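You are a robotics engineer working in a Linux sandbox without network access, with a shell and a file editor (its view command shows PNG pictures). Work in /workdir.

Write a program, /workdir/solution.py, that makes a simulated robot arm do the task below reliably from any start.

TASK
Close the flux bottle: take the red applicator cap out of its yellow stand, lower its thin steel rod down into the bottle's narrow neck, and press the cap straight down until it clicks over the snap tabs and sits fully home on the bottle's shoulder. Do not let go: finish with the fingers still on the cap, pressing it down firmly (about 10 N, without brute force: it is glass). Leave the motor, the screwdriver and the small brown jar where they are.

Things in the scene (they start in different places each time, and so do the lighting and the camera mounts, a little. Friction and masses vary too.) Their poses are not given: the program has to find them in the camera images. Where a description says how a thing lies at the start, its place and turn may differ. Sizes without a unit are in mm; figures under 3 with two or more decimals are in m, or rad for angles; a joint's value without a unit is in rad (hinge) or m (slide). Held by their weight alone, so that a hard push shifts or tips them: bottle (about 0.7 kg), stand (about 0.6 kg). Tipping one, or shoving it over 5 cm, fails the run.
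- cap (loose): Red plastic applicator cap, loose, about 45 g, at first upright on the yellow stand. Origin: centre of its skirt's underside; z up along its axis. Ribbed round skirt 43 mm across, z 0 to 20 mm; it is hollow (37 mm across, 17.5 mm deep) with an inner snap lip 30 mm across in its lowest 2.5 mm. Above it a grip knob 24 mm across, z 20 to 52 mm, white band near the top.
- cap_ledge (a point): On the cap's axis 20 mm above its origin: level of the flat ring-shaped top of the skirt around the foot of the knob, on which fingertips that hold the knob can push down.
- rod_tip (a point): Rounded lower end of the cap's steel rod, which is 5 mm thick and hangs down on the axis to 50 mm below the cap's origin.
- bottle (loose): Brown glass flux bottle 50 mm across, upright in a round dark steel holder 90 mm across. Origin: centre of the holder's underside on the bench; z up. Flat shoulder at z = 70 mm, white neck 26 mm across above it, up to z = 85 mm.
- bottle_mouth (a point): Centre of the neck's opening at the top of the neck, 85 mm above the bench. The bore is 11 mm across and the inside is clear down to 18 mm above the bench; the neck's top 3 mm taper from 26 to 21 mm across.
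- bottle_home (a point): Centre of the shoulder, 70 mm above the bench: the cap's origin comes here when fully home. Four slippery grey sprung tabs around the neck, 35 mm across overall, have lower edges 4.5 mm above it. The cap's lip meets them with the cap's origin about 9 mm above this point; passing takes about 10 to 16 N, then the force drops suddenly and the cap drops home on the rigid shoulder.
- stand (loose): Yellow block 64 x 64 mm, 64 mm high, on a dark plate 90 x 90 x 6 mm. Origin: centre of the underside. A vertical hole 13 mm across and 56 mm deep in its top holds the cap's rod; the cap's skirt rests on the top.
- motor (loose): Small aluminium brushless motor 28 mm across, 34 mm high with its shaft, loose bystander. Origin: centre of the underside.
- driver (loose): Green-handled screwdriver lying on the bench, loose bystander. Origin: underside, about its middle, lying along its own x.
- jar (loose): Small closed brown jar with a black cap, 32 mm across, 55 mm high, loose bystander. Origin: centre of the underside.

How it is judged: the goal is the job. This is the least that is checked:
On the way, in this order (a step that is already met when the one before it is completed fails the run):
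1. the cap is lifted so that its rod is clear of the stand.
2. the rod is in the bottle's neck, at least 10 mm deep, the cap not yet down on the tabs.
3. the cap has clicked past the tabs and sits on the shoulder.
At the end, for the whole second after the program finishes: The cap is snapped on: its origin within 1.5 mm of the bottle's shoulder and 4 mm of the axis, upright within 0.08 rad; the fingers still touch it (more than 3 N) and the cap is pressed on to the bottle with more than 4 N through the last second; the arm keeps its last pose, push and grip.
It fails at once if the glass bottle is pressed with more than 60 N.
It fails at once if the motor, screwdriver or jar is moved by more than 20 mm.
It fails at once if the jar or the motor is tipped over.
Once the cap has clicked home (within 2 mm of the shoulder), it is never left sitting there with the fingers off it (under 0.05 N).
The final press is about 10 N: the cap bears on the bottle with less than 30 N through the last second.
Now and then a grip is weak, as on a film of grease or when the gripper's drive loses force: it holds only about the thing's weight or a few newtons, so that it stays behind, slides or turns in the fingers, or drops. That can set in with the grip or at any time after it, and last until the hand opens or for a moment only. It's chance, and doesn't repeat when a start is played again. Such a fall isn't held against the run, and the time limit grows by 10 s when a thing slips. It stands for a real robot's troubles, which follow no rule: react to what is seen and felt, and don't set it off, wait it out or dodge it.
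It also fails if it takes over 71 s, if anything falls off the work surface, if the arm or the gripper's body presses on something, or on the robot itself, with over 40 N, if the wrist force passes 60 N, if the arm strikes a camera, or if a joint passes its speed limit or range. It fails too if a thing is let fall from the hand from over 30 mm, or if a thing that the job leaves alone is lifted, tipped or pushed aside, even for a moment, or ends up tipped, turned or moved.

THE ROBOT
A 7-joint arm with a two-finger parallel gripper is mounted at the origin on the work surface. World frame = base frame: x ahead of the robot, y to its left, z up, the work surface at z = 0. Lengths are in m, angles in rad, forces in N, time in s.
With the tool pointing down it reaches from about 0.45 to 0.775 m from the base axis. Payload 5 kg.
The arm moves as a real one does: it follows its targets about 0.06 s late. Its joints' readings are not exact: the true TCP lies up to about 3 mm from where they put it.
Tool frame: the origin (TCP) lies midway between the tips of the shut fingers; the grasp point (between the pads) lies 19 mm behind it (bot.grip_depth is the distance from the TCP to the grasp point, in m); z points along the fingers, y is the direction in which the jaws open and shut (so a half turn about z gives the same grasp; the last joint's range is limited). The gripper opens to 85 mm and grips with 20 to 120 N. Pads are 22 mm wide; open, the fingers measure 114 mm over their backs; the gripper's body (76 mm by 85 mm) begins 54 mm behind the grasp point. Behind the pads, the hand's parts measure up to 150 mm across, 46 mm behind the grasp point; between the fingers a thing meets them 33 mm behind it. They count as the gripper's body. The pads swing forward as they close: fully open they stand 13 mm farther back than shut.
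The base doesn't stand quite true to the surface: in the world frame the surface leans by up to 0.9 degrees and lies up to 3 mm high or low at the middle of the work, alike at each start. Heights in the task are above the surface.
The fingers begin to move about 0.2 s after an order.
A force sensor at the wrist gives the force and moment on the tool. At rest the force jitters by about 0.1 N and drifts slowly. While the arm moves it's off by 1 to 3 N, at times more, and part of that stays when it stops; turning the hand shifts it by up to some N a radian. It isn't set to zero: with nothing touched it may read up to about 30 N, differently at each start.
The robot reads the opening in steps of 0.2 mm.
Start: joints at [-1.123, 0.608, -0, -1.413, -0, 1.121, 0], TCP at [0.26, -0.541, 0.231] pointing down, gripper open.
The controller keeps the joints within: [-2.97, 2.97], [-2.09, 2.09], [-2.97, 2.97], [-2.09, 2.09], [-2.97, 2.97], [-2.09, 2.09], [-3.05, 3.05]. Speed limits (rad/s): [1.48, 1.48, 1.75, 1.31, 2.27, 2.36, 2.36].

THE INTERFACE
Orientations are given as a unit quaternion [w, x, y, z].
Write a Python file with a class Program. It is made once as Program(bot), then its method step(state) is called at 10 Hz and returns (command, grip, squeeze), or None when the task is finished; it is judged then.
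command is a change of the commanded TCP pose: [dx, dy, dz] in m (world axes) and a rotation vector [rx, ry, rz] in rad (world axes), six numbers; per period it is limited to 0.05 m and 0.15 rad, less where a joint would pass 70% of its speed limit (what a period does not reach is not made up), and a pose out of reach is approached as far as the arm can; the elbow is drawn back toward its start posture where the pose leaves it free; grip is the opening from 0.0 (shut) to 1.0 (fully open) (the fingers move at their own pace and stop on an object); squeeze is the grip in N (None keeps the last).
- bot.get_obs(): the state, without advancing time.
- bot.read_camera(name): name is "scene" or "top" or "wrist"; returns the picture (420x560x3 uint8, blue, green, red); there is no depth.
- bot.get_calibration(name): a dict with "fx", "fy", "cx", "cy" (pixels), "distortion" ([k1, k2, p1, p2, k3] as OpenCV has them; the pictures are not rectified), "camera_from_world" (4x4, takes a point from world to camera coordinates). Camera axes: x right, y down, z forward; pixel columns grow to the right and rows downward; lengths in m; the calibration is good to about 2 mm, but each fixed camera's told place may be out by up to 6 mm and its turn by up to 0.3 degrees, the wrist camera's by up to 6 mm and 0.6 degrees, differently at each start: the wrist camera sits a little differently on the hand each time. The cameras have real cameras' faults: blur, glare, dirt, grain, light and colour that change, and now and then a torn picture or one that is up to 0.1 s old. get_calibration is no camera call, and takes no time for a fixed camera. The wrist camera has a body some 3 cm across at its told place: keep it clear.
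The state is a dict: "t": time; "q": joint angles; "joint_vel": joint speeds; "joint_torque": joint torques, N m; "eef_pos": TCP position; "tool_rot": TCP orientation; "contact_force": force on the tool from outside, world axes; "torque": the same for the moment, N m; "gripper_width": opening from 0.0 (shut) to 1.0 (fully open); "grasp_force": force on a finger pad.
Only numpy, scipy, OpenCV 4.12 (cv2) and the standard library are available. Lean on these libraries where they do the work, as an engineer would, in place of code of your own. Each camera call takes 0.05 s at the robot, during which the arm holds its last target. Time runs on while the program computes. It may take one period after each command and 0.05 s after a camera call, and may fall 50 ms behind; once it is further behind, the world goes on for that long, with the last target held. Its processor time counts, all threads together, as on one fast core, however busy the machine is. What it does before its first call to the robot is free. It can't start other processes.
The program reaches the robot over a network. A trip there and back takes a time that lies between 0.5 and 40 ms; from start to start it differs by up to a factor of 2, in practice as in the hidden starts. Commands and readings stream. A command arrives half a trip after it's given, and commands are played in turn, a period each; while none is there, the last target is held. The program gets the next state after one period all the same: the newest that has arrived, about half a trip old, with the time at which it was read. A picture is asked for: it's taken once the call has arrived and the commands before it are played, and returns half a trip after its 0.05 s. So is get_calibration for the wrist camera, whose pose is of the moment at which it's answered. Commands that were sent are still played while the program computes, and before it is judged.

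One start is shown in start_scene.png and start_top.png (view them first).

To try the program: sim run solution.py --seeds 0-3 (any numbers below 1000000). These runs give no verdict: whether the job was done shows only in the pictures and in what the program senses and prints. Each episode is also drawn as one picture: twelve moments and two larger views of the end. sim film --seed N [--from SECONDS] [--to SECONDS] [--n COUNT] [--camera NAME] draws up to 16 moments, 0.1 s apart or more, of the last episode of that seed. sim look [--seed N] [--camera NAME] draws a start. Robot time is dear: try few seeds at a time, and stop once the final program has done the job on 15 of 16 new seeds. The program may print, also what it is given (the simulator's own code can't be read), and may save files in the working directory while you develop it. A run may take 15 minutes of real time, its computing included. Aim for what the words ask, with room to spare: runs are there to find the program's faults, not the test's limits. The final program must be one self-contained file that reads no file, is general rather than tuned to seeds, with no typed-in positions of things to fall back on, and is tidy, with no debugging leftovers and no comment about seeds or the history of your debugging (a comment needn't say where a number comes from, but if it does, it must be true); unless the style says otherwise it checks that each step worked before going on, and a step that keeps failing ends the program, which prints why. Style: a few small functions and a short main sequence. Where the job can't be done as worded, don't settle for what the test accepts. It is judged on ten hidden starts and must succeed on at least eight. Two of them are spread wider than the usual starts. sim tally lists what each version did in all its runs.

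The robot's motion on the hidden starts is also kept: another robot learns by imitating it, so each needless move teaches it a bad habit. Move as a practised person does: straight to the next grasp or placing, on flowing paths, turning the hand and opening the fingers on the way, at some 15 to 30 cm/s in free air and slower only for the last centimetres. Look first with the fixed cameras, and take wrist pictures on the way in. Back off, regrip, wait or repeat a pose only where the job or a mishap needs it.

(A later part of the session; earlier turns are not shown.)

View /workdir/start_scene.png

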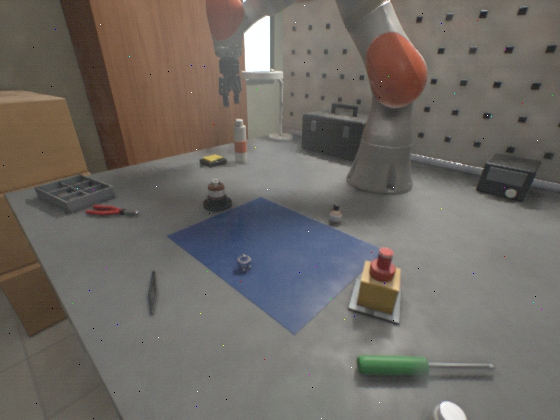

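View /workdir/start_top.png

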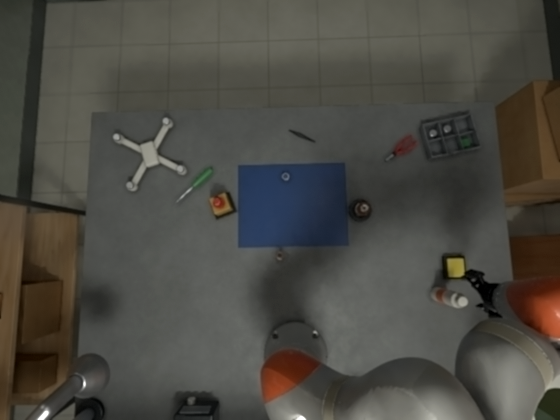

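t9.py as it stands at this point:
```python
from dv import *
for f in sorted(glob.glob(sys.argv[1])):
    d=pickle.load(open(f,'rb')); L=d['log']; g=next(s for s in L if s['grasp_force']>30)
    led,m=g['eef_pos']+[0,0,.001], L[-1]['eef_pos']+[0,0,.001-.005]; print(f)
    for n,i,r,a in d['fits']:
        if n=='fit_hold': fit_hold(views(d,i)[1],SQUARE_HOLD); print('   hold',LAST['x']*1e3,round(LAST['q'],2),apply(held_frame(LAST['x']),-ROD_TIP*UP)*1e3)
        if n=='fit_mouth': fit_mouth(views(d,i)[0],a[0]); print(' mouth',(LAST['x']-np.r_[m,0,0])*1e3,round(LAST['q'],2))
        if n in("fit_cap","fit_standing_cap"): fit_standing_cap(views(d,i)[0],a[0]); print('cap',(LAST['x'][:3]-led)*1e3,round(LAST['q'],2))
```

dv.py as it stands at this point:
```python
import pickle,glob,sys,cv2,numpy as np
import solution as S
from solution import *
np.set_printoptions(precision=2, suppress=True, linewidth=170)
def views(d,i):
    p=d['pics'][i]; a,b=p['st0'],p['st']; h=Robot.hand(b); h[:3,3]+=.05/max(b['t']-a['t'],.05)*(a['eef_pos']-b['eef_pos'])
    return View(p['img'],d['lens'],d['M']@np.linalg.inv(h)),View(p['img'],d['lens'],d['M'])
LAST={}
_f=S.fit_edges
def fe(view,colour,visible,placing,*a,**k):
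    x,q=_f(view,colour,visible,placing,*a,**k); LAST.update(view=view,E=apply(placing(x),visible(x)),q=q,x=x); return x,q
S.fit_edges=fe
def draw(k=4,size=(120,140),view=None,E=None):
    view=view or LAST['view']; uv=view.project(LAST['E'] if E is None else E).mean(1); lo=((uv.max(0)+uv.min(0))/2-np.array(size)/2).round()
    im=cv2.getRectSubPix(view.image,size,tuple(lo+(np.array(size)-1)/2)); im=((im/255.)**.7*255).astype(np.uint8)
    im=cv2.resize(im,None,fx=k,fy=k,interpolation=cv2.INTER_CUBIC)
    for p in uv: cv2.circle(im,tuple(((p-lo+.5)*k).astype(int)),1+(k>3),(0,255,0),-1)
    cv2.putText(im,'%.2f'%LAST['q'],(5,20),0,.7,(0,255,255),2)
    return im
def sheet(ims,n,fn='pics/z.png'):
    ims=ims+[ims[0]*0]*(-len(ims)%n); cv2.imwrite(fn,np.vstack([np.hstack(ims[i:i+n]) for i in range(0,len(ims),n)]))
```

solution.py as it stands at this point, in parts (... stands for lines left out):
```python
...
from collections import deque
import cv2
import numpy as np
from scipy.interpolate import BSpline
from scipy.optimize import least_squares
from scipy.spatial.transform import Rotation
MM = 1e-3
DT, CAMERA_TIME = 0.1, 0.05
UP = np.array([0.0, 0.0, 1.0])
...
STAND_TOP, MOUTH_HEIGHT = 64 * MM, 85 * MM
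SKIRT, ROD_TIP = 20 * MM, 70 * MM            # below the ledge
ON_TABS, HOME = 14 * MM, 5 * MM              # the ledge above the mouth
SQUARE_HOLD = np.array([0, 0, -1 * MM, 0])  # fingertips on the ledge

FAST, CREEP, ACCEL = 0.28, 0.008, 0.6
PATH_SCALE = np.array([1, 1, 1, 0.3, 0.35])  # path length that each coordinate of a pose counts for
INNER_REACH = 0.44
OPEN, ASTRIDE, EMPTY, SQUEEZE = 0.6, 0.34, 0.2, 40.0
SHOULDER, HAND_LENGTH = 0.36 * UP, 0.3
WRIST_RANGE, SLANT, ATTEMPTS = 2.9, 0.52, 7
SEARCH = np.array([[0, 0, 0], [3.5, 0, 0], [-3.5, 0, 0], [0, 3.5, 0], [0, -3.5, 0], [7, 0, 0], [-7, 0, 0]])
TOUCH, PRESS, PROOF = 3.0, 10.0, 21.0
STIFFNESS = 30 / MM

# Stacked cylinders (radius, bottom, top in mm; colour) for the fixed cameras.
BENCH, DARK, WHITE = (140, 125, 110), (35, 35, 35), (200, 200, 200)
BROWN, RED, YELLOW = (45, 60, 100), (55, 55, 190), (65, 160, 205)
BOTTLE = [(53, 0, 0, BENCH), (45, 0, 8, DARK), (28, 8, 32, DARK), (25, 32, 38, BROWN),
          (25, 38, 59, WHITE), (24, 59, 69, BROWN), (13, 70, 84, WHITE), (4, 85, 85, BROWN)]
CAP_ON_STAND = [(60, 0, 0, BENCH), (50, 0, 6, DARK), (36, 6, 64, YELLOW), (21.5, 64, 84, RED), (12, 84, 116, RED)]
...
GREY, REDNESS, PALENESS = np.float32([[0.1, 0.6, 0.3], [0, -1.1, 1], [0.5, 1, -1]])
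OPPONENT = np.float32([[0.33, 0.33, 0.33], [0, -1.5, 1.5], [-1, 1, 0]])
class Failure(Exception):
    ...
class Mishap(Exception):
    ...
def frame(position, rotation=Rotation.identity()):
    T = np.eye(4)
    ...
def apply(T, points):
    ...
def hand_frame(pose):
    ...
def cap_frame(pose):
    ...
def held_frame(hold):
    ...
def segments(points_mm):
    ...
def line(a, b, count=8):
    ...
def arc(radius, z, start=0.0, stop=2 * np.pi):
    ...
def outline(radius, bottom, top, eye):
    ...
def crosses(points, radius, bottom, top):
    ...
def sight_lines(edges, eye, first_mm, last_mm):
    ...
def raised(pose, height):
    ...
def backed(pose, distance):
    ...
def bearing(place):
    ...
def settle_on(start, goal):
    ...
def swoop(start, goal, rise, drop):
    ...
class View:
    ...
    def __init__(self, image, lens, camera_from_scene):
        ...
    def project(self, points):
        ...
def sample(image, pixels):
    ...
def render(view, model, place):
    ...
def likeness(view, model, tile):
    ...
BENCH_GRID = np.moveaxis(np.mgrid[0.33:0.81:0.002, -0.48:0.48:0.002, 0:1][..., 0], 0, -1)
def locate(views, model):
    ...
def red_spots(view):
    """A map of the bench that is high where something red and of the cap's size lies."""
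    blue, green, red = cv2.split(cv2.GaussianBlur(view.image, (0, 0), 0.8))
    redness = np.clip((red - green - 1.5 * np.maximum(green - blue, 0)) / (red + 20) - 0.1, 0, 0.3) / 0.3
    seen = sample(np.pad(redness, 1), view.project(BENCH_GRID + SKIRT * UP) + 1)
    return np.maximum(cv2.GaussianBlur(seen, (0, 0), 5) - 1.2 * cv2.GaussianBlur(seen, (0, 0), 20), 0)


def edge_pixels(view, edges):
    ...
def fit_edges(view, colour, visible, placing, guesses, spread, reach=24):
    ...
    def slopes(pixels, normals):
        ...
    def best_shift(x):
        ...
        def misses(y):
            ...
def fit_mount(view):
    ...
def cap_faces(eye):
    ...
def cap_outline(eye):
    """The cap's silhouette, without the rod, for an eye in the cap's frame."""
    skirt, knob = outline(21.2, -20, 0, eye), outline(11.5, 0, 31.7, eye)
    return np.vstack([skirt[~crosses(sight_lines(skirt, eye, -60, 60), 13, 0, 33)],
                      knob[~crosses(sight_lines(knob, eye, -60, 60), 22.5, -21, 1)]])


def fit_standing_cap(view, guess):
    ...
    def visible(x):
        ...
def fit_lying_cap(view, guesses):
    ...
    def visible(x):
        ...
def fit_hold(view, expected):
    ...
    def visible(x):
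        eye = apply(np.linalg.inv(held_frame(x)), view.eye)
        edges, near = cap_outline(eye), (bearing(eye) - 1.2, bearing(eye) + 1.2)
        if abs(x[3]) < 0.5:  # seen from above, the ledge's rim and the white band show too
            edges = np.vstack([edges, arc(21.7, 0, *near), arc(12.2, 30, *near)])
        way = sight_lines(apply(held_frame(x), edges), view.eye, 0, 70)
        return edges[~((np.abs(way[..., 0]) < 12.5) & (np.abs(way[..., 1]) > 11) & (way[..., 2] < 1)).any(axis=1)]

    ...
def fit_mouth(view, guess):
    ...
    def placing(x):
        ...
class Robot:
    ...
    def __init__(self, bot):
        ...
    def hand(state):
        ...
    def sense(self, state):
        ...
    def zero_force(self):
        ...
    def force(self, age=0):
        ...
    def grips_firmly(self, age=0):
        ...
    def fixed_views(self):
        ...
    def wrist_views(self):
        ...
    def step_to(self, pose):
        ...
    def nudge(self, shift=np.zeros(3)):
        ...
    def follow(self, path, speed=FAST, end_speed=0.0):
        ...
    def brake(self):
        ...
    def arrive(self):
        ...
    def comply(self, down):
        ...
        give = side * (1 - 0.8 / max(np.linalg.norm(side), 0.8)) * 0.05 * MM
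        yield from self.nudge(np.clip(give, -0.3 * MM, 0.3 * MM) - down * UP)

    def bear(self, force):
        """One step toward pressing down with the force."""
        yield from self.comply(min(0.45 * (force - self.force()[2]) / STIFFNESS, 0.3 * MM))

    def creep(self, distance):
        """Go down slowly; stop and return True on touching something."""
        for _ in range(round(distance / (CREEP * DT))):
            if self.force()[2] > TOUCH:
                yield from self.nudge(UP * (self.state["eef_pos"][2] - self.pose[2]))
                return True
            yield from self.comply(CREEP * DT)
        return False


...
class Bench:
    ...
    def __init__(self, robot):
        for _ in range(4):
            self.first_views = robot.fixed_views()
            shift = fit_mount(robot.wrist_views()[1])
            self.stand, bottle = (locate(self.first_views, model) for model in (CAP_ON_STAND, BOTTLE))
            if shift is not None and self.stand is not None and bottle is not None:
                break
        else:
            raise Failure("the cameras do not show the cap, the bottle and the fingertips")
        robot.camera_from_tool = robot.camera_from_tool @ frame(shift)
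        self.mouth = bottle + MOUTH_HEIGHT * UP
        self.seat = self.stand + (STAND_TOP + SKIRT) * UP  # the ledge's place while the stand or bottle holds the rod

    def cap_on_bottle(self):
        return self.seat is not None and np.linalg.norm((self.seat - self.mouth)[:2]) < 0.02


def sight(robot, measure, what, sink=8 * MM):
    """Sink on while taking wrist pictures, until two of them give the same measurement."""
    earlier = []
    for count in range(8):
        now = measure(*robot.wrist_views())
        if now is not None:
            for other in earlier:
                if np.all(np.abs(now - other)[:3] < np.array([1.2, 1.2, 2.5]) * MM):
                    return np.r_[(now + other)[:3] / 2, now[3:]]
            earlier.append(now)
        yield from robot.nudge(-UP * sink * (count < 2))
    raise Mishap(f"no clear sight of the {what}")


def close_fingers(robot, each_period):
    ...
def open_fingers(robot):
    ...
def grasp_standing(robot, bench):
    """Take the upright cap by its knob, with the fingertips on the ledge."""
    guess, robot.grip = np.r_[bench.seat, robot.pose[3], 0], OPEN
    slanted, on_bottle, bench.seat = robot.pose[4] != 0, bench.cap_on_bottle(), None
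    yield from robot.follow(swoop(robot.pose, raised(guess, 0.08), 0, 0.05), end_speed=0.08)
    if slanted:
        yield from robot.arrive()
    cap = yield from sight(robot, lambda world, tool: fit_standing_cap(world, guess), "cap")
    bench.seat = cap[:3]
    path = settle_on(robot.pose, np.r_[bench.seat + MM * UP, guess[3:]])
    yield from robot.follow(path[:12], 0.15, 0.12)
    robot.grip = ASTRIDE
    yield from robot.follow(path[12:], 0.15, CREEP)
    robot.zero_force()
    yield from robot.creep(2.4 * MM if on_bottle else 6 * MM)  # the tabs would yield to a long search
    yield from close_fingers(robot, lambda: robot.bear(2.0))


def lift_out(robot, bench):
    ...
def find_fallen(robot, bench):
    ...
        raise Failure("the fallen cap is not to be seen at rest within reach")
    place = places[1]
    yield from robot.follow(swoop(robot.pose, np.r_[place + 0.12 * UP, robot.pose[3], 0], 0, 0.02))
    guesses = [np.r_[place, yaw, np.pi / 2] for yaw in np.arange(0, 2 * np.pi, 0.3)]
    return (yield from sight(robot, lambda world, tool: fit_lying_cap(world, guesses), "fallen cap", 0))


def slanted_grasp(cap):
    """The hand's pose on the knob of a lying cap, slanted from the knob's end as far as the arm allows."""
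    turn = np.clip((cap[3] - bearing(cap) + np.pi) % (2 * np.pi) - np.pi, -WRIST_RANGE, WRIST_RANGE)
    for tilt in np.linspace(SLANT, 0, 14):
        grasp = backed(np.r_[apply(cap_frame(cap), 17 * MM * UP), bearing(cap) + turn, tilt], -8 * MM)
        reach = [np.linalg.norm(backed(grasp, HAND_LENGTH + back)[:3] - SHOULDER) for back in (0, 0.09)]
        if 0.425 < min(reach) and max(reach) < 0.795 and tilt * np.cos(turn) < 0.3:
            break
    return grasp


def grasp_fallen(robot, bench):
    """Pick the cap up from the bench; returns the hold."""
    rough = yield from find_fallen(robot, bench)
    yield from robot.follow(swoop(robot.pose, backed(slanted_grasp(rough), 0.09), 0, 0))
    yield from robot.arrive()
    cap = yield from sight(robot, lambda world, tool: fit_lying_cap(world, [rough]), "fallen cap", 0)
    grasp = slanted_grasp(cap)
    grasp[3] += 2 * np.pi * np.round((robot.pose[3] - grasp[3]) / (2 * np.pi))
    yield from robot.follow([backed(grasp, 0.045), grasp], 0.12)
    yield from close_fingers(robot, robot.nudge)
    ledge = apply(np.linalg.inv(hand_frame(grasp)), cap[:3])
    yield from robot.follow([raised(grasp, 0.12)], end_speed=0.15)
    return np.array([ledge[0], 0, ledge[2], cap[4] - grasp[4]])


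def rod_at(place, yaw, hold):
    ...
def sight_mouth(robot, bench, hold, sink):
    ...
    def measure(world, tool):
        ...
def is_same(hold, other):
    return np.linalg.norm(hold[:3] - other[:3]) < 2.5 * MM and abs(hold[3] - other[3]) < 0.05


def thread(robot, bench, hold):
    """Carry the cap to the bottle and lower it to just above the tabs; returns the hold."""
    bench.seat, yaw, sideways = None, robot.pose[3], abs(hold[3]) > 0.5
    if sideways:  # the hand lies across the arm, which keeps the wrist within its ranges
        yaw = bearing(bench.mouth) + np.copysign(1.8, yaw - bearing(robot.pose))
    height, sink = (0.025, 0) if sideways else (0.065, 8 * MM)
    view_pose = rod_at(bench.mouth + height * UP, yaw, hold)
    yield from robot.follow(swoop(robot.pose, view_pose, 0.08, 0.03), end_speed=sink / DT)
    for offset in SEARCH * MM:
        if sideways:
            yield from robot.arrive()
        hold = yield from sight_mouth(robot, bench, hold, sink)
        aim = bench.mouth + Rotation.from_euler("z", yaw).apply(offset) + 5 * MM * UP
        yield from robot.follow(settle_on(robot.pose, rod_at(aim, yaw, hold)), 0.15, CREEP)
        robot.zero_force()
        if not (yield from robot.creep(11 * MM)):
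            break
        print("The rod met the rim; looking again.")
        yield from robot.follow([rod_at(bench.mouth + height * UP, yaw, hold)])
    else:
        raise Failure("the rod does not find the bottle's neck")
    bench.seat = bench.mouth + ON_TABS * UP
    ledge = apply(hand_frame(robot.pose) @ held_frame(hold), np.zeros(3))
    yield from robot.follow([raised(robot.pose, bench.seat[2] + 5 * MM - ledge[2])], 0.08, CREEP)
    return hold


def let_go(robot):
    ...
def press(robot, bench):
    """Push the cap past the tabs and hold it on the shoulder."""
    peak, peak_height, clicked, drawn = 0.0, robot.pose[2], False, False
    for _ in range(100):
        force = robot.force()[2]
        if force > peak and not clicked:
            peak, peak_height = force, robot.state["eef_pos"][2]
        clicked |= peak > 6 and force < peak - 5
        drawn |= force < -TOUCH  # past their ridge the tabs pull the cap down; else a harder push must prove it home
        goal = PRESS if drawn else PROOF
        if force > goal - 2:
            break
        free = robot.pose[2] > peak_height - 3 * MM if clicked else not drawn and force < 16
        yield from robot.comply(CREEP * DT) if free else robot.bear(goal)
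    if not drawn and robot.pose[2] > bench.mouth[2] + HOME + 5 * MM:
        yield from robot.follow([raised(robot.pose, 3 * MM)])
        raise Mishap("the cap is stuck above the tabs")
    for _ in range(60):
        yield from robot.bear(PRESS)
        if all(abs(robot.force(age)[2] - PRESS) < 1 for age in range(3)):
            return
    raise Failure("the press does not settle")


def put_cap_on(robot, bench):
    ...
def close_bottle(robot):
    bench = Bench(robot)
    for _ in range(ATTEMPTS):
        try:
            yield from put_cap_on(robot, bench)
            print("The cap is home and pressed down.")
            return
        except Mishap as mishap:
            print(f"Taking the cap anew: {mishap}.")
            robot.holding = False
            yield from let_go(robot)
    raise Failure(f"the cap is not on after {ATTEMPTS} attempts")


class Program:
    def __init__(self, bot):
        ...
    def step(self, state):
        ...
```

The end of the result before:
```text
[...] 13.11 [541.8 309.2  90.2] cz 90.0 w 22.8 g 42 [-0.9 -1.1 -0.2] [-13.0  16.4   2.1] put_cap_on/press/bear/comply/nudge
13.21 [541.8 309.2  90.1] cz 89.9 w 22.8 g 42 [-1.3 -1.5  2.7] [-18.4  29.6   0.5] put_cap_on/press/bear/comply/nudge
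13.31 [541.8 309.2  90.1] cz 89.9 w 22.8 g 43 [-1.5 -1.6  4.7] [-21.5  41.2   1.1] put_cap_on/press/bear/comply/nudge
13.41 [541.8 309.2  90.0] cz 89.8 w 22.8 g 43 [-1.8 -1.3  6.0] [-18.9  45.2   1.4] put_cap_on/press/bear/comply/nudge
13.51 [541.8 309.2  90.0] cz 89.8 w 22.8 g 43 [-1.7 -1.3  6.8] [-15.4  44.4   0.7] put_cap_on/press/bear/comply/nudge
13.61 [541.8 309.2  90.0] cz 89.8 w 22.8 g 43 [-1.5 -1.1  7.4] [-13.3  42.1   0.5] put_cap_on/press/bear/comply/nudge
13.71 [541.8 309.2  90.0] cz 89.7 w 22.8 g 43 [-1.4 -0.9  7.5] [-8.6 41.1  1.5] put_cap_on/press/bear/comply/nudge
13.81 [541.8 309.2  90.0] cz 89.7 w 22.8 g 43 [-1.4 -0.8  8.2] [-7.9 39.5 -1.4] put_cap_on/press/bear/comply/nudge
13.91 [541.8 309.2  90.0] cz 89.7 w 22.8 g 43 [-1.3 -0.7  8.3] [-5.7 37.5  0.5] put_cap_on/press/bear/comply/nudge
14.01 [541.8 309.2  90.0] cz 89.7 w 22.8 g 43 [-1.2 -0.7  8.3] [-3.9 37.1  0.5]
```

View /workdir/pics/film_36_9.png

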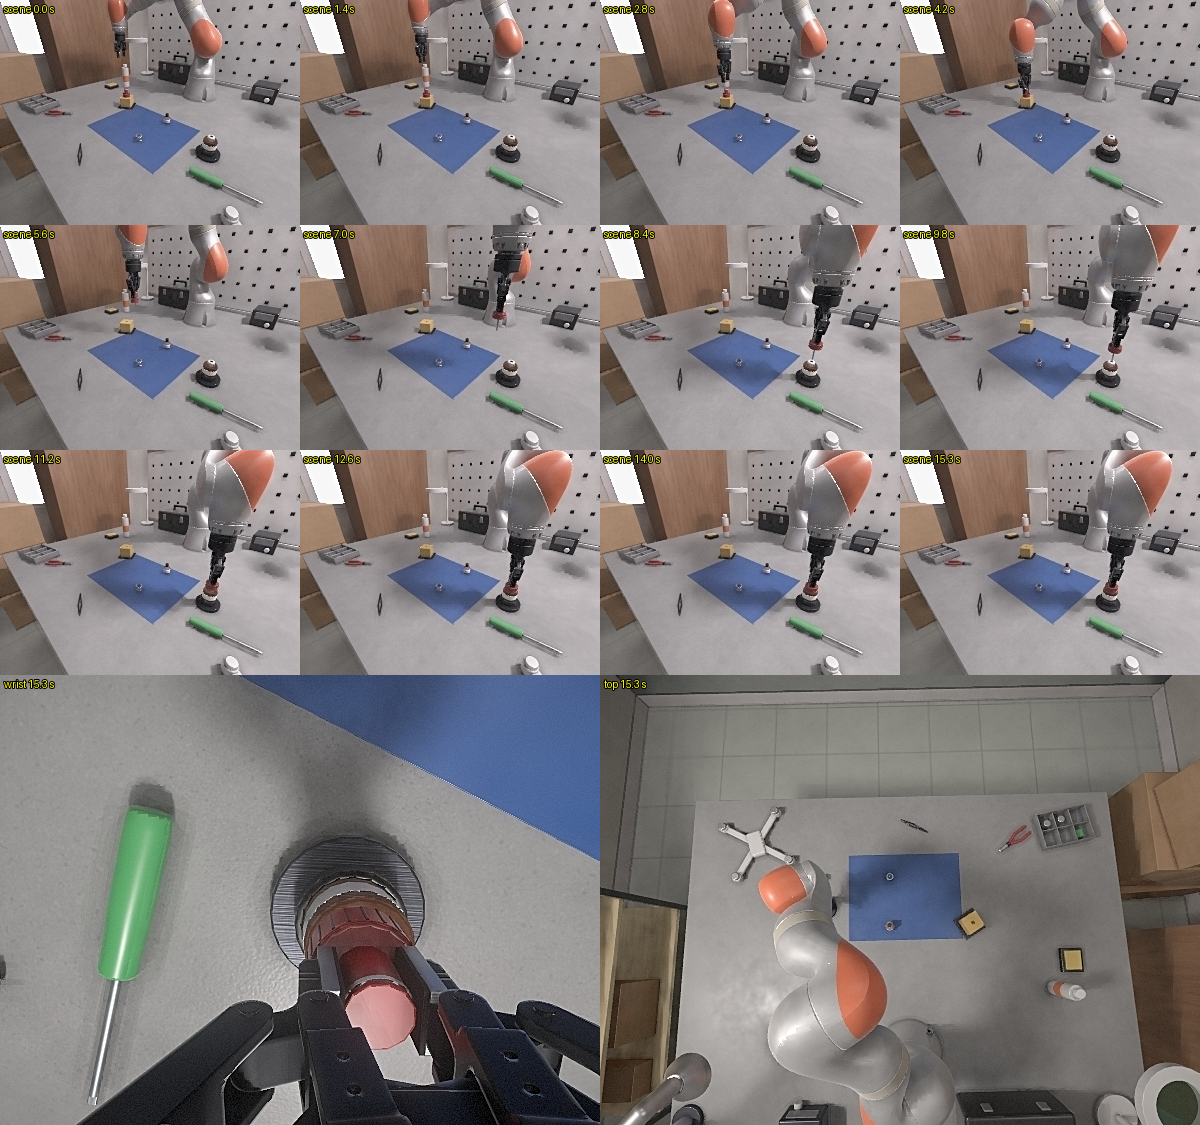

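```bash
cd /workdir; python3 - <<'E'
s=open('solution.py').read()
s=s.replace("outline(21.2, -20, 0, eye), outline(11.5, 0, 31.7, eye)","outline(21.2, -20, 0, eye), outline(11.8, 0, 31.7, eye)").replace("arc(21.7, 0, *near), arc(12.2, 30, *near)","arc(21.5, 0, *near), arc(12.2, 30.5, *near)")
s=s.replace('''    def creep(self, distance):''','''    def creep(self, distance, speed=CREEP):''').replace("range(round(distance / (CREEP * DT)))","range(round(distance / (speed * DT)))").replace("            yield from self.comply(CREEP * DT)\n        return False","            yield from self.comply(speed * DT)\n        return False")
s=s.replace("robot.creep(2.4 * MM if on_bottle else 6 * MM)","robot.creep(2.5 * MM if on_bottle else 6 * MM, 0.005)")
s=s.replace("TOUCH, PRESS, PROOF = 3.0","TOUCH, PRESS, PROOF = 2.0").replace("force < -TOUCH","force < -3").replace("0.45 * (force","0.55 * (force")
s=s.replace('''    return np.linalg.norm(hold[:3] - other[:3]) < 2.5 * MM and abs(hold[3] - other[3]) < 0.05''','''    apart = apply(held_frame(hold), -ROD_TIP * UP) - apply(held_frame(other), -ROD_TIP * UP)
    return np.hypot(*apart[:2]) < 2.2 * MM and abs(apart[2]) < 3.5 * MM and abs(hold[3] - other[3]) < 0.06''')
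open('solution.py','w').write(s)
E
python3 t9.py 'data/r_16[17]*' | grep hold | awk 'NR%2'
cat > weak.py <<'E'
import pickle,glob,sys
for f in sorted(glob.glob(sys.argv[1])):
    L=pickle.load(open(f,'rb'))['log']; t0=next((s['t'] for s in L if s['grasp_force']>30),0)
    print(f,[(round(s['t']-t0,1),round(s['grasp_force'],1)) for s in L if s['t']>t0 and s['grasp_force']<30 and .2<s['gripper_width']<.3][:12])
E
python3 weak.py 'data/r_*'
cat > drop.txt <<'E'
import random
def HOOK(s,st,r):
    if not hasattr(s,'n'): s.n=0; s.when=random.Random(time.time()).randint(2,16)
    if r is not None and ('thread' in s.where() or s.n>0):
        s.n+=1
        if s.when<=s.n<s.when+3: r=(r[0],.36,r[2])
    return r
E
cat solution.py harness.txt drop.txt > dev.py; sim run dev.py --seeds 12-15
```

```text
   hold [-0.05  0.17  1.84 22.56] 0.66 [ 1.53  0.17 71.82]
   hold [-0.54 -0.05  4.14  9.85] 0.76 [ 0.15 -0.05 74.14]
   hold [-0.16  0.41  1.46 11.73] 0.72 [ 0.66  0.41 71.46]
   hold [-0.29  0.23  1.1  12.99] 0.81 [ 0.62  0.23 71.1 ]
   hold [-0.22  0.52  2.18 26.49] 0.71 [ 1.64  0.52 72.16]
   hold [1.13 0.37 0.53 3.54] 0.65 [ 1.38  0.37 70.53]
   hold [-0.53  0.2   1.41 14.4 ] 0.63 [ 0.48  0.2  71.4 ]
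   hold [-0.51 -0.02  0.52  2.45] 0.72 [-0.34 -0.02 70.52]
   hold [-0.45  0.29  1.32 21.41] 0.65 [ 1.05  0.29 71.3 ]
   hold [-1.14  0.17  0.62 13.47] 0.77 [-0.2   0.17 70.61]
   hold [-1.18  0.25  1.99 16.28] 0.77 [-0.04  0.25 71.98]
   hold [-1.12  0.21  1.96 17.71] 0.71 [ 0.12  0.21 71.95]
   hold [ 0.18  0.51  1.01 -0.84] 0.71 [ 0.13  0.51 71.01]
data/r_15855333.pkl []
data/r_15870704.pkl []
data/r_15871317.pkl []
data/r_16100876.pkl []
data/r_16103134.pkl [(1.5, 5.8)]
data/r_16103163.pkl []
data/r_16105439.pkl []
data/r_16155910.pkl []
data/r_16161736.pkl []
data/r_16730990.pkl []
data/r_16732019.pkl []
data/r_16733965.pkl []
data/r_16737861.pkl []
data/r_16789980.pkl []
data/r_16791415.pkl []
seed 12: stopped at 57.50 s: the program stopped with an error, or used up its computing time (57.5 s, 7.99 s of it while the program computed)
  peaks (forces smoothed over 0.04 s; joint_speed as a share of its limit): {'wrist_N': 32.56, 'joint_speed': 0.7}
  printed:
    Traceback (most recent call last):
      File "/workdir/dev.py", line 715, in step
        pickle.dump(dict(pics=s.spy.pics,log=s.log,fits=FITS,M=s.robot.camera_from_tool,lens=s.robot.lens),open(fn,'wb'))
        ~~~~~~~~~~~^^^^^^^^^^^^^^^^^^^^^^^^^^^^^^^^^^^^^^^^^^^^^^^^^^^^^^^^^^^^^^^^^^^^^^^^^^^^^^^^^^^^^^^^^^^^^^^^^^^^^^
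    OSError: [Errno 27] File too large
    Taking the cap anew: the cap slipped out of the fingers.
    Taking the cap anew: no clear sight of the fallen cap.
    Taking the cap anew: no clear sight of the fallen cap.
    Taking the cap anew: no clear sight of the mouth and the held cap.
    Taking the cap anew: no clear sight of the mouth and the held cap.
    Taking the cap anew: no clear sight of the fallen cap.
    Taking the cap anew: no clear sight of the fallen cap.
    Stopped: the cap is not on after 7 attempts.
    /workdir/data/r_17175336.pkl
seed 13: ran (32.52 s, 7.79 s of it while the program computed)
  peaks (forces smoothed over 0.04 s; joint_speed as a share of its limit): {'wrist_N': 10.9, 'joint_speed': 0.33}
  printed:
    Taking the cap anew: the cap slipped out of the fingers.
    Taking the cap anew: no clear sight of the fallen cap.
    Taking the cap anew: no clear sight of the fallen cap.
    Taking the cap anew: no clear sight of the fallen cap.
    Taking the cap anew: no clear sight of the fallen cap.
    Taking the cap anew: no clear sight of the fallen cap.
    Taking the cap anew: no clear sight of the fallen cap.
    Stopped: the cap is not on after 7 attempts.
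    /workdir/data/r_17104004.pkl
seed 14: stopped at 17.09 s: the force at the wrist passed 60 N (17.09 s, 0.87 s of it while the program computed)
  peaks (forces smoothed over 0.04 s; joint_speed as a share of its limit): {'wrist_N': 67.89, 'joint_speed': 0.46}
  printed:
    Taking the cap anew: the cap slipped out of the fingers.
seed 15: ran (20.83 s, 2.41 s of it while the program computed)
  peaks (forces smoothed over 0.04 s; joint_speed as a share of its limit): {'wrist_N': 12.21, 'joint_speed': 0.38}
  printed:
    Taking the cap anew: the cap slipped out of the fingers.
    Taking the cap anew: no clear sight of the fallen cap.
    Stopped: the fallen cap is not to be seen at rest within reach.
    /workdir/data/r_17015606.pkl
seed 12 drawn, picture: /workdir/pics/film_40_12.png
seed 13 drawn, picture: /workdir/pics/film_40_13.png
seed 14 drawn, picture: /workdir/pics/film_40_14.png
seed 15 drawn, picture: /workdir/pics/film_40_15.png
4 run
```

View /workdir/pics/film_40_12.png

View /workdir/pics/film_40_14.png

```bash
cd /workdir; cat > t12.py <<'E'
from dv import *
ims=[]
for f in sys.argv[1:]:
    d=pickle.load(open(f,'rb'))
    F=[x for x in d['fits'] if x[0]=='fit_lying_cap']; E=[x for x in d['fits'] if x[0]=='fit_edges']
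    for n,i,r,a in (F[0],F[-1]):
        x=[e for e in E if e[1]==i][0][2]; print(x)
        v=views(d,i)[0]; im=v.image.astype(np.uint8)
        for p in v.project(apply(cap_frame(x[0]),cap_outline(apply(np.linalg.inv(cap_frame(x[0])),v.eye)))).mean(1): cv2.circle(im,tuple(p.round().astype(int)),1,(0,255,0))
        ims.append(im)
    ims+= [[p for p in d['pics'] if p['name']==n][1]['img'] for n in ('scene','top')]
sheet(ims,4)
E
python3 t12.py data/r_17104004.pkl data/r_17015606.pkl
```

View /workdir/pics/z.png

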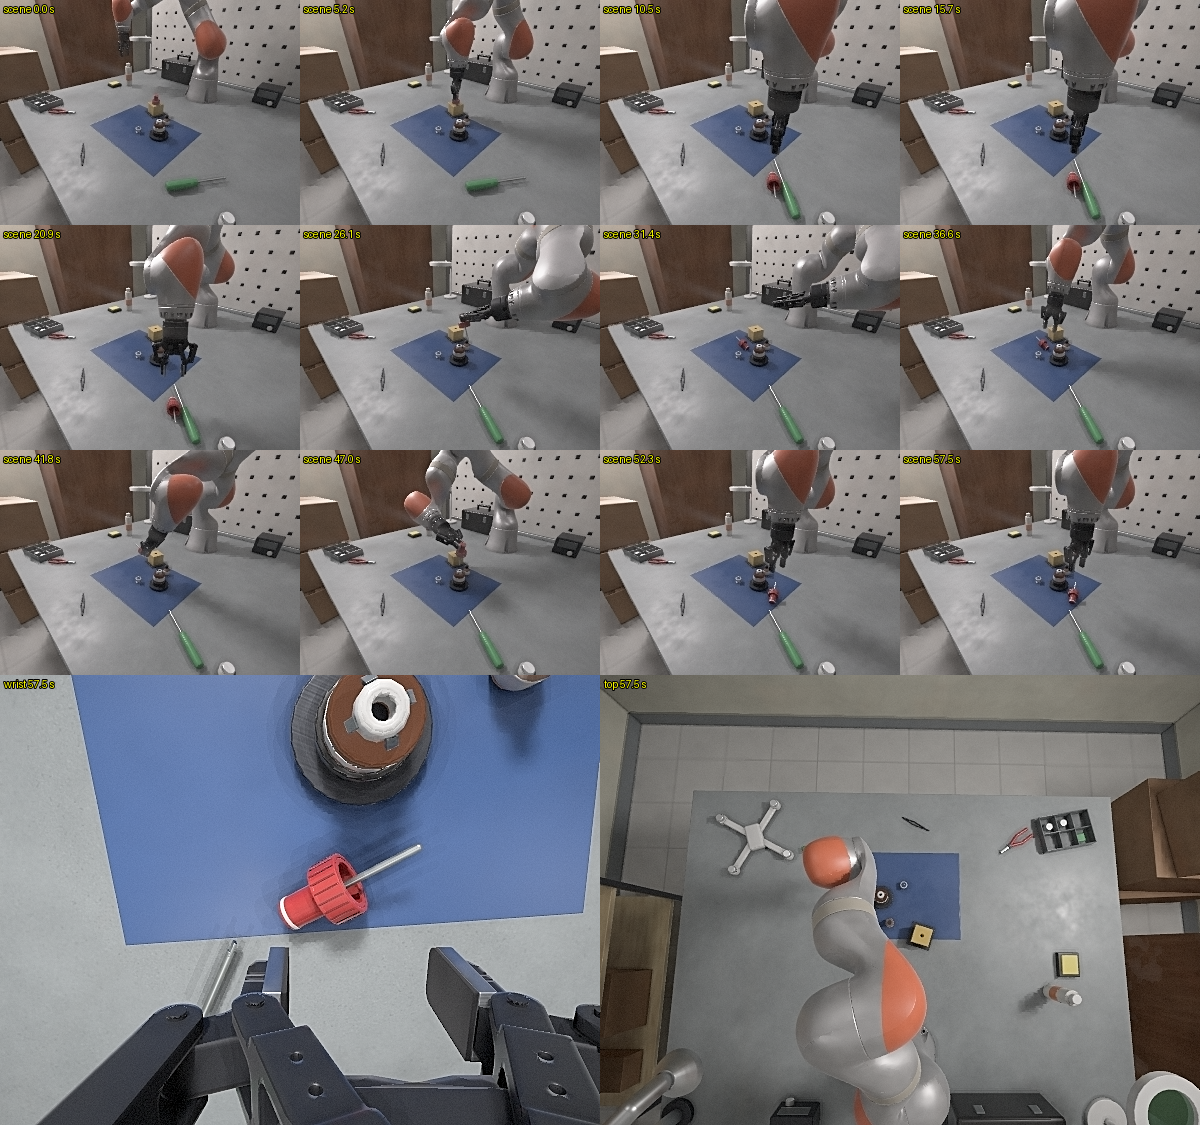

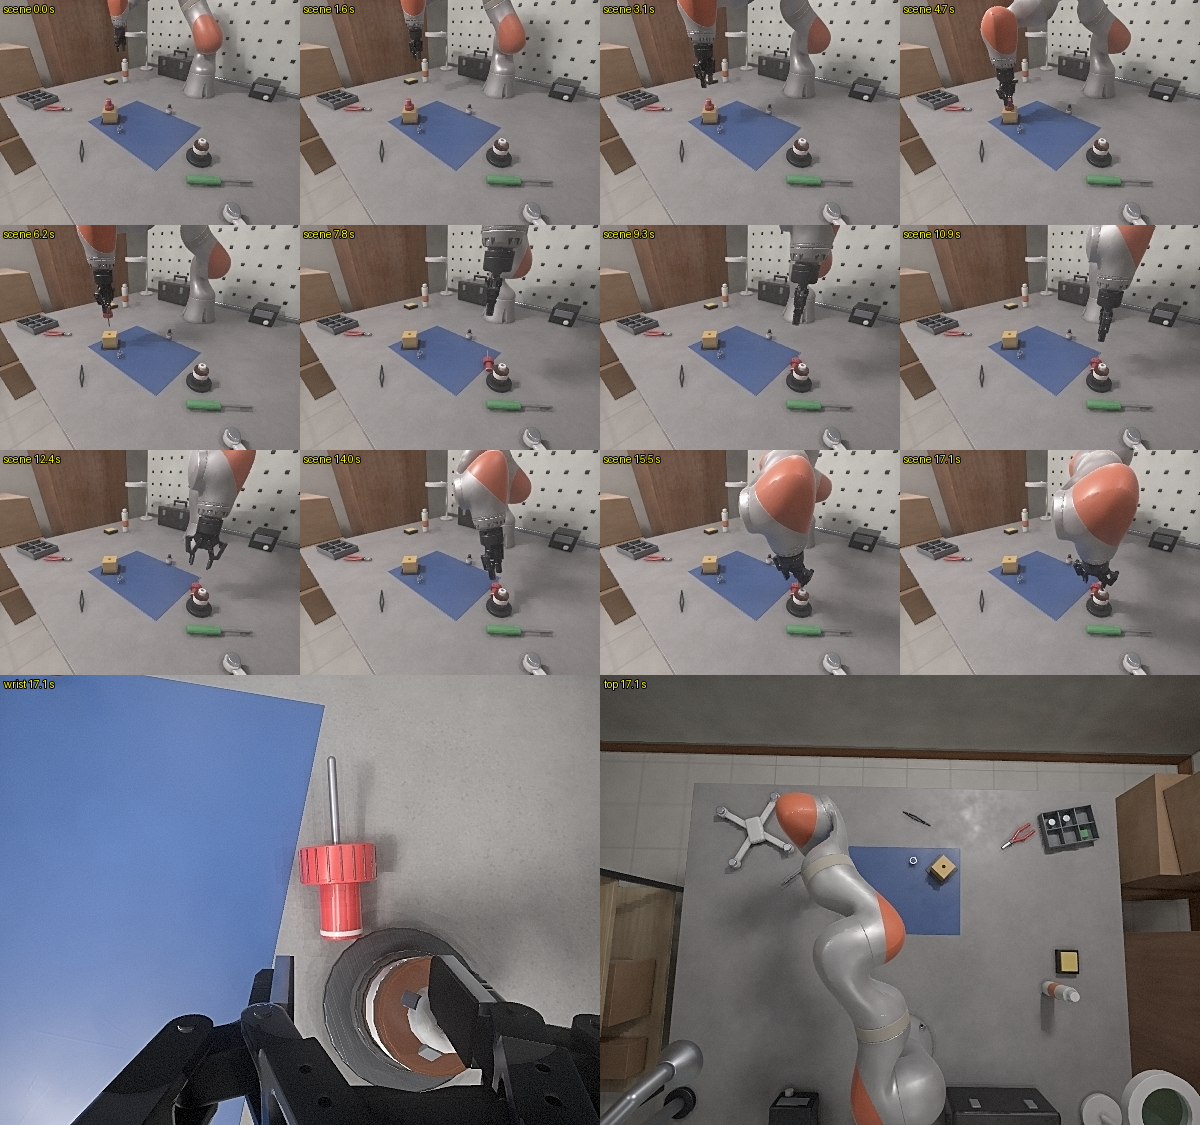

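```text
(array([0.45, 0.17, 0.02, 3.05, 1.55]), np.float64(0.297029702970297))
(array([0.47, 0.15, 0.03, 0.16, 1.61]), np.float64(0.4230769230769231))
(array([ 0.49, -0.24,  0.02,  5.39,  1.53]), np.float64(0.21568627450980393))
(array([ 0.46, -0.25,  0.02,  1.92,  1.63]), np.float64(0.19801980198019803))
```

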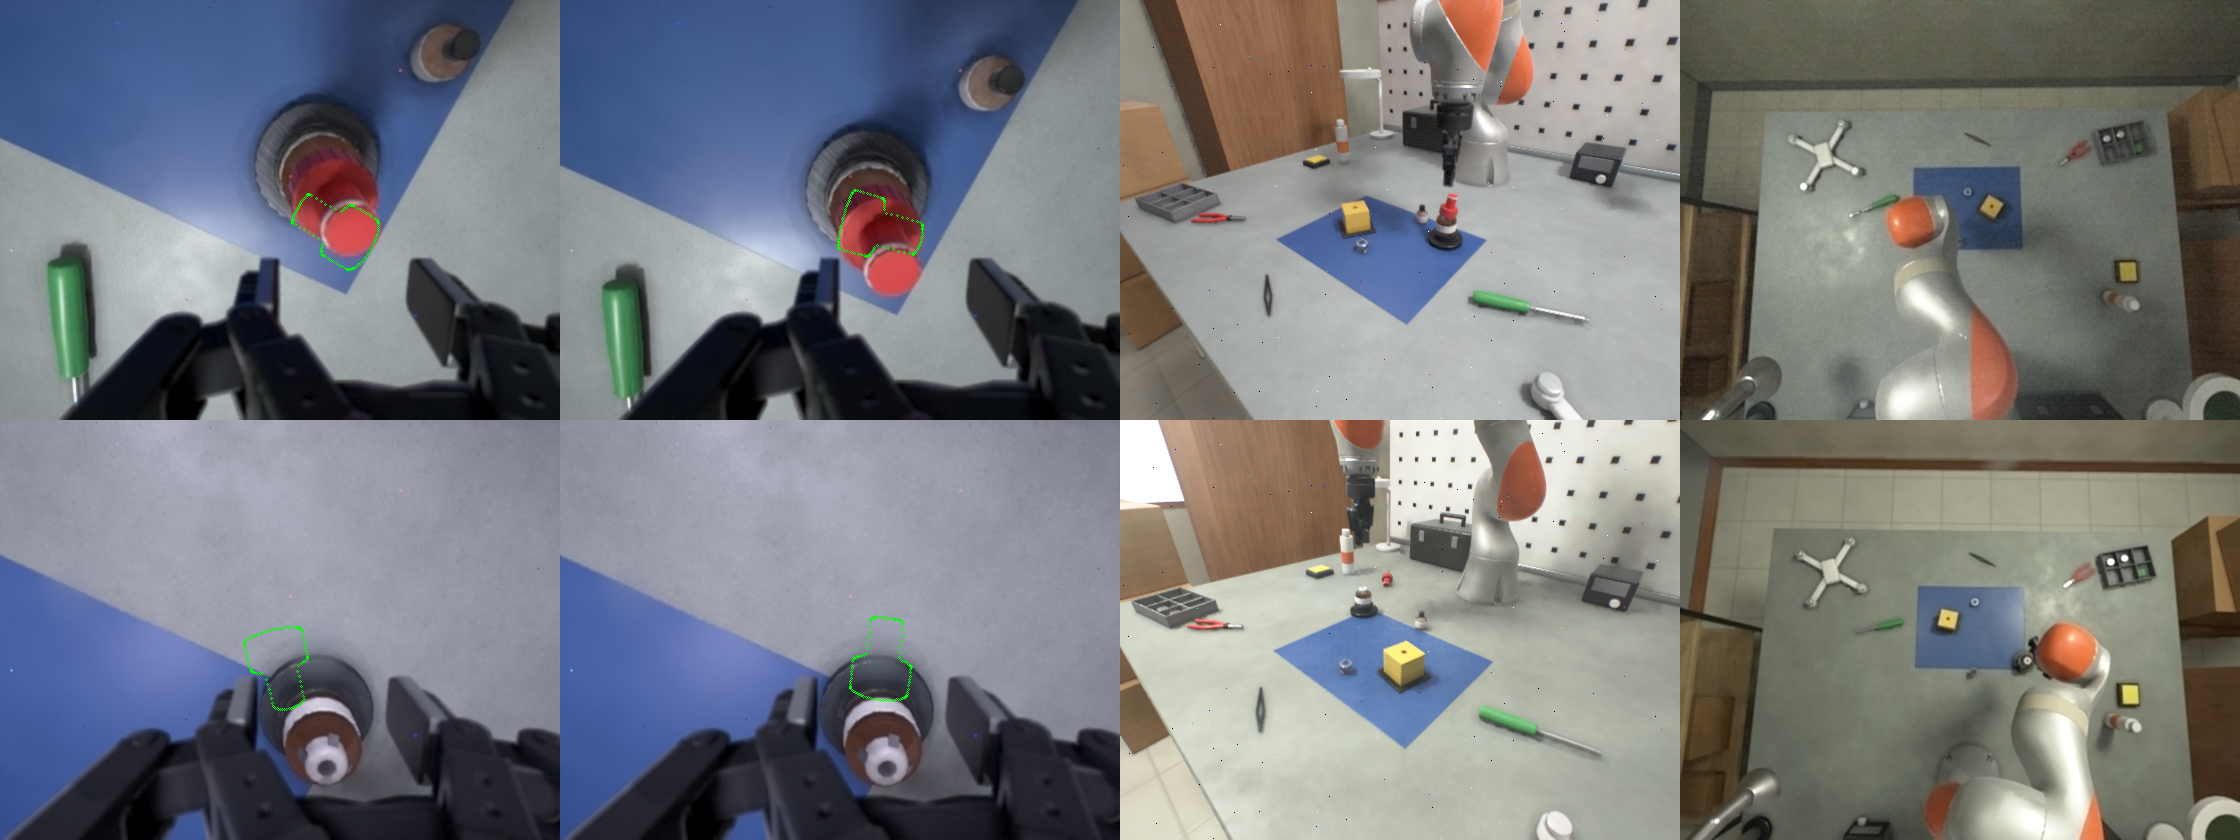

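```bash
cd /workdir; python3 - <<'E'
s=open('solution.py').read()
def rep(a,b):
    global s
    assert a in s,a
    s=s.replace(a,b)
rep("/ (red + 20) - 0.1, 0, 0.3) / 0.3","/ (red + 20) - 0.17, 0, 0.25) / 0.25")
rep("outline(21.2, -20, 0, eye), outline(11.8, 0, 31.7, eye)","outline(21.2, -20, 0, eye), outline(11.5, 0, 31.7, eye)")
rep("arc(21.5, 0, *near), arc(12.2, 30.5, *near)","arc(21.6, 0, *near), arc(12.2, 31, *near)")
rep('''    raise Mishap(f"no clear sight of the {what}")''','''    raise (Failure if robot.holding else Mishap)(f"no clear sight of the {what}")''')
a=s.index('def slanted_grasp'); b=s.index('def grasp_fallen')
s=s[:a]+'''def slanted_grasp(cap, bench):
    """The hand's pose on the knob of a lying cap, slanted from the knob's end as far as reach and room allow."""
    turn = np.clip((cap[3] - bearing(cap) + np.pi) % (2 * np.pi) - np.pi, -WRIST_RANGE, WRIST_RANGE)
    for tilt in np.linspace(SLANT, 0, 14):
        grasp = backed(np.r_[apply(cap_frame(cap), 17 * MM * UP), bearing(cap) + turn, tilt], -8 * MM)
        way_in = [backed(grasp, back) for back in np.linspace(0, 0.09, 7)]
        reach = [np.linalg.norm(backed(pose, HAND_LENGTH)[:3] - SHOULDER) for pose in way_in]
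        in_reach = 0.415 < min(reach) and max(reach) < 0.8 and tilt * np.cos(turn) < 0.3
        if in_reach and not bench.blocks(np.array([apply(hand_frame(pose), HAND_POINTS) for pose in way_in])):
            return grasp
    raise Failure("the fallen cap lies out of reach, or too near the bottle or the stand")


'''+s[b:]
rep("slanted_grasp(rough)","slanted_grasp(rough, bench)"); rep("slanted_grasp(cap)\n","slanted_grasp(cap, bench)\n")
rep('''    def cap_on_bottle(self):''','''    def seat_below(self, place):
        """Where a cap let fall at the place would be caught by its rod, or None."""
        seats = (self.stand + (STAND_TOP + SKIRT) * UP, self.mouth + ON_TABS * UP)
        return next((seat for seat in seats if np.linalg.norm((seat - place)[:2]) < 0.02), None)

    def blocks(self, points):
        bottle, stand = (points - self.mouth) / MM, (points - self.stand) / MM
        return (crosses(bottle, 20, -99, 4) | crosses(bottle, 30, -99, -11) | crosses(stand, 44, -99, 68)).any()

    def cap_on_bottle(self):''')
rep("self.seat = self.stand + (STAND_TOP + SKIRT) * UP  #","self.seat = self.seat_below(self.stand)  #")
rep('''            robot.holding = False
            yield from let_go(robot)''','''            if robot.holding and bench.seat is None:
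                bench.seat = bench.seat_below(robot.pose[:3] + (robot.pose[4] != 0) * 0)
            robot.holding = False
            yield from let_go(robot)'''.replace(" + (robot.pose[4] != 0) * 0",""))
rep("(0.065, 8 * MM)","(0.058, 8 * MM)"); rep("view_pose, 0.08, 0.03)","view_pose, 0.04, 0.02)")
rep("WRIST_RANGE, SLANT,","""HAND_POINTS = MM * np.array([[x * thick, y * wide, -back] for x in (-1, 0, 1) for y in np.linspace(-1, 1, 9)
                             for thick, wide, back in [(11, 33, 0), (11, 40, 25), (16, 50, 45), (20, 64, 62), (38, 43, 73), (38, 43, 100)]])
WRIST_RANGE, SLANT,""")
open('solution.py','w').write(s)
h=open('harness.txt').read()
h=h.replace("img=im,","jpg=cv2.imencode('.png' if n=='wrist' else '.jpg',im)[1] if len(s.pics)<60 else None,")
h=h.replace("im=s.bot.read_camera(n)\n","im=s.bot.read_camera(n)\n")
h=h.replace("jpg=cv2.imencode('.png' if n=='wrist' else '.jpg',im)[1] if len(s.pics)<60 else None,","img=im,")
h=h.replace("            pickle.dump(dict(pics","            for p in s.spy.pics:\n                if 'img' in p: p['jpg']=cv2.imencode('.jpg',p.pop('img'),[cv2.IMWRITE_JPEG_QUALITY,97,cv2.IMWRITE_JPEG_SAMPLING_FACTOR,cv2.IMWRITE_JPEG_SAMPLING_FACTOR_444])[1]\n            pickle.dump(dict(pics")
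h=h.replace("[x for x in a if isinstance(x,np.ndarray)]","[x for x in a if isinstance(x,(np.ndarray,list))]")
open('harness.txt','w').write(h)
v=open('dv.py').read()
v=v.replace("    p=d['pics'][i]; a,b","    p=d['pics'][i]\n    if 'jpg' in p: p['img']=cv2.imdecode(p['jpg'],1)\n    a,b")
open('dv.py','w').write(v)
E
python3 t9.py 'data/r_16[17]*' | grep hold | awk 'NR%2'
cat > drop.txt <<'E'
import random
_thread=thread
def thread(robot,bench,hold):
    if not hasattr(bench,'dropped'):
        bench.dropped=1; bench.seat=None; rng=random.Random(time.time())
        p=(bench.mouth+bench.stand)/2+[rng.uniform(-.01,.03),0,0]; p[2]=.078
        yield from robot.follow(swoop(robot.pose,np.r_[p,robot.pose[3]+rng.uniform(0,3),0.05],.05,.08))
        robot.grip=.5
        for i in range(3): yield from robot.nudge()
        yield from robot.follow([raised(robot.pose,.1)])
        raise Mishap('test drop')
    return (yield from _thread(robot,bench,hold))
E
cat solution.py harness.txt drop.txt > dev.py; sim run dev.py --seeds 1,3,9,14 2>&1 || true
```

```text
   hold [ 0.31  0.05  0.73 11.18] 0.65 [ 1.09  0.05 70.72]
   hold [-0.31 -0.15  3.19  0.32] 0.85 [-0.29 -0.15 73.19]
   hold [0.18 0.29 0.34 0.4 ] 0.74 [ 0.2   0.29 70.34]
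   hold [-0.02  0.12  0.11  0.31] 0.86 [ 0.    0.12 70.11]
   hold [ 0.13  0.25  0.59 11.46] 0.74 [ 0.94  0.25 70.59]
   hold [ 1.24  0.25 -0.09  0.42] 0.71 [ 1.27  0.25 69.91]
   hold [-0.25  0.07  0.4   4.  ] 0.7 [ 0.03  0.07 70.4 ]
   hold [-0.3  -0.08 -0.25 -5.44] 0.73 [-0.68 -0.08 69.75]
   hold [-0.21  0.22  0.26  7.21] 0.71 [ 0.29  0.22 70.25]
   hold [-0.69  0.02 -0.63  2.68] 0.79 [-0.5   0.02 69.37]
   hold [-0.75  0.16  0.65  4.12] 0.84 [-0.46  0.16 70.65]
   hold [-0.7   0.12  0.55  4.14] 0.78 [-0.41  0.12 70.55]
   hold [ 0.45  0.25  0.22 -4.49] 0.73 [ 0.13  0.25 70.22]
seed 1: ran (19.12 s, 2.02 s of it while the program computed)
  peaks (forces smoothed over 0.04 s; joint_speed as a share of its limit): {'wrist_N': 9.83, 'joint_speed': 0.33}
  printed:
    Taking the cap anew: test drop.
    Taking the cap anew: no clear sight of the fallen cap.
    Stopped: the fallen cap lies out of reach, or too near the bottle or the stand.
    /workdir/data/r_17380740.pkl
seed 3: ran (29.72 s, 2.29 s of it while the program computed)
  peaks (forces smoothed over 0.04 s; joint_speed as a share of its limit): {'wrist_N': 11.38, 'joint_speed': 0.66}
  printed:
    Taking the cap anew: test drop.
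    Taking the cap anew: no clear sight of the fallen cap.
    Stopped: no clear sight of the mouth and the held cap.
    /workdir/data/r_17430853.pkl
seed 9: ran (25.14 s, 1.08 s of it while the program computed)
  peaks (forces smoothed over 0.04 s; joint_speed as a share of its limit): {'wrist_N': 13.5, 'joint_speed': 0.64}
  printed:
    Taking the cap anew: test drop.
    Stopped: no clear sight of the mouth and the held cap.
    /workdir/data/r_17399838.pkl
seed 14: ran (25.92 s, 1.13 s of it while the program computed)
  peaks (forces smoothed over 0.04 s; joint_speed as a share of its limit): {'wrist_N': 9.62, 'joint_speed': 0.47}
  printed:
    Taking the cap anew: test drop.
    Stopped: no clear sight of the mouth and the held cap.
    /workdir/data/r_17396602.pkl
seed 1 drawn, picture: /workdir/pics/film_44_1.png
seed 3 drawn, picture: /workdir/pics/film_44_3.png
seed 9 drawn, picture: /workdir/pics/film_44_9.png
seed 14 drawn, picture: /workdir/pics/film_44_14.png
4 run
```

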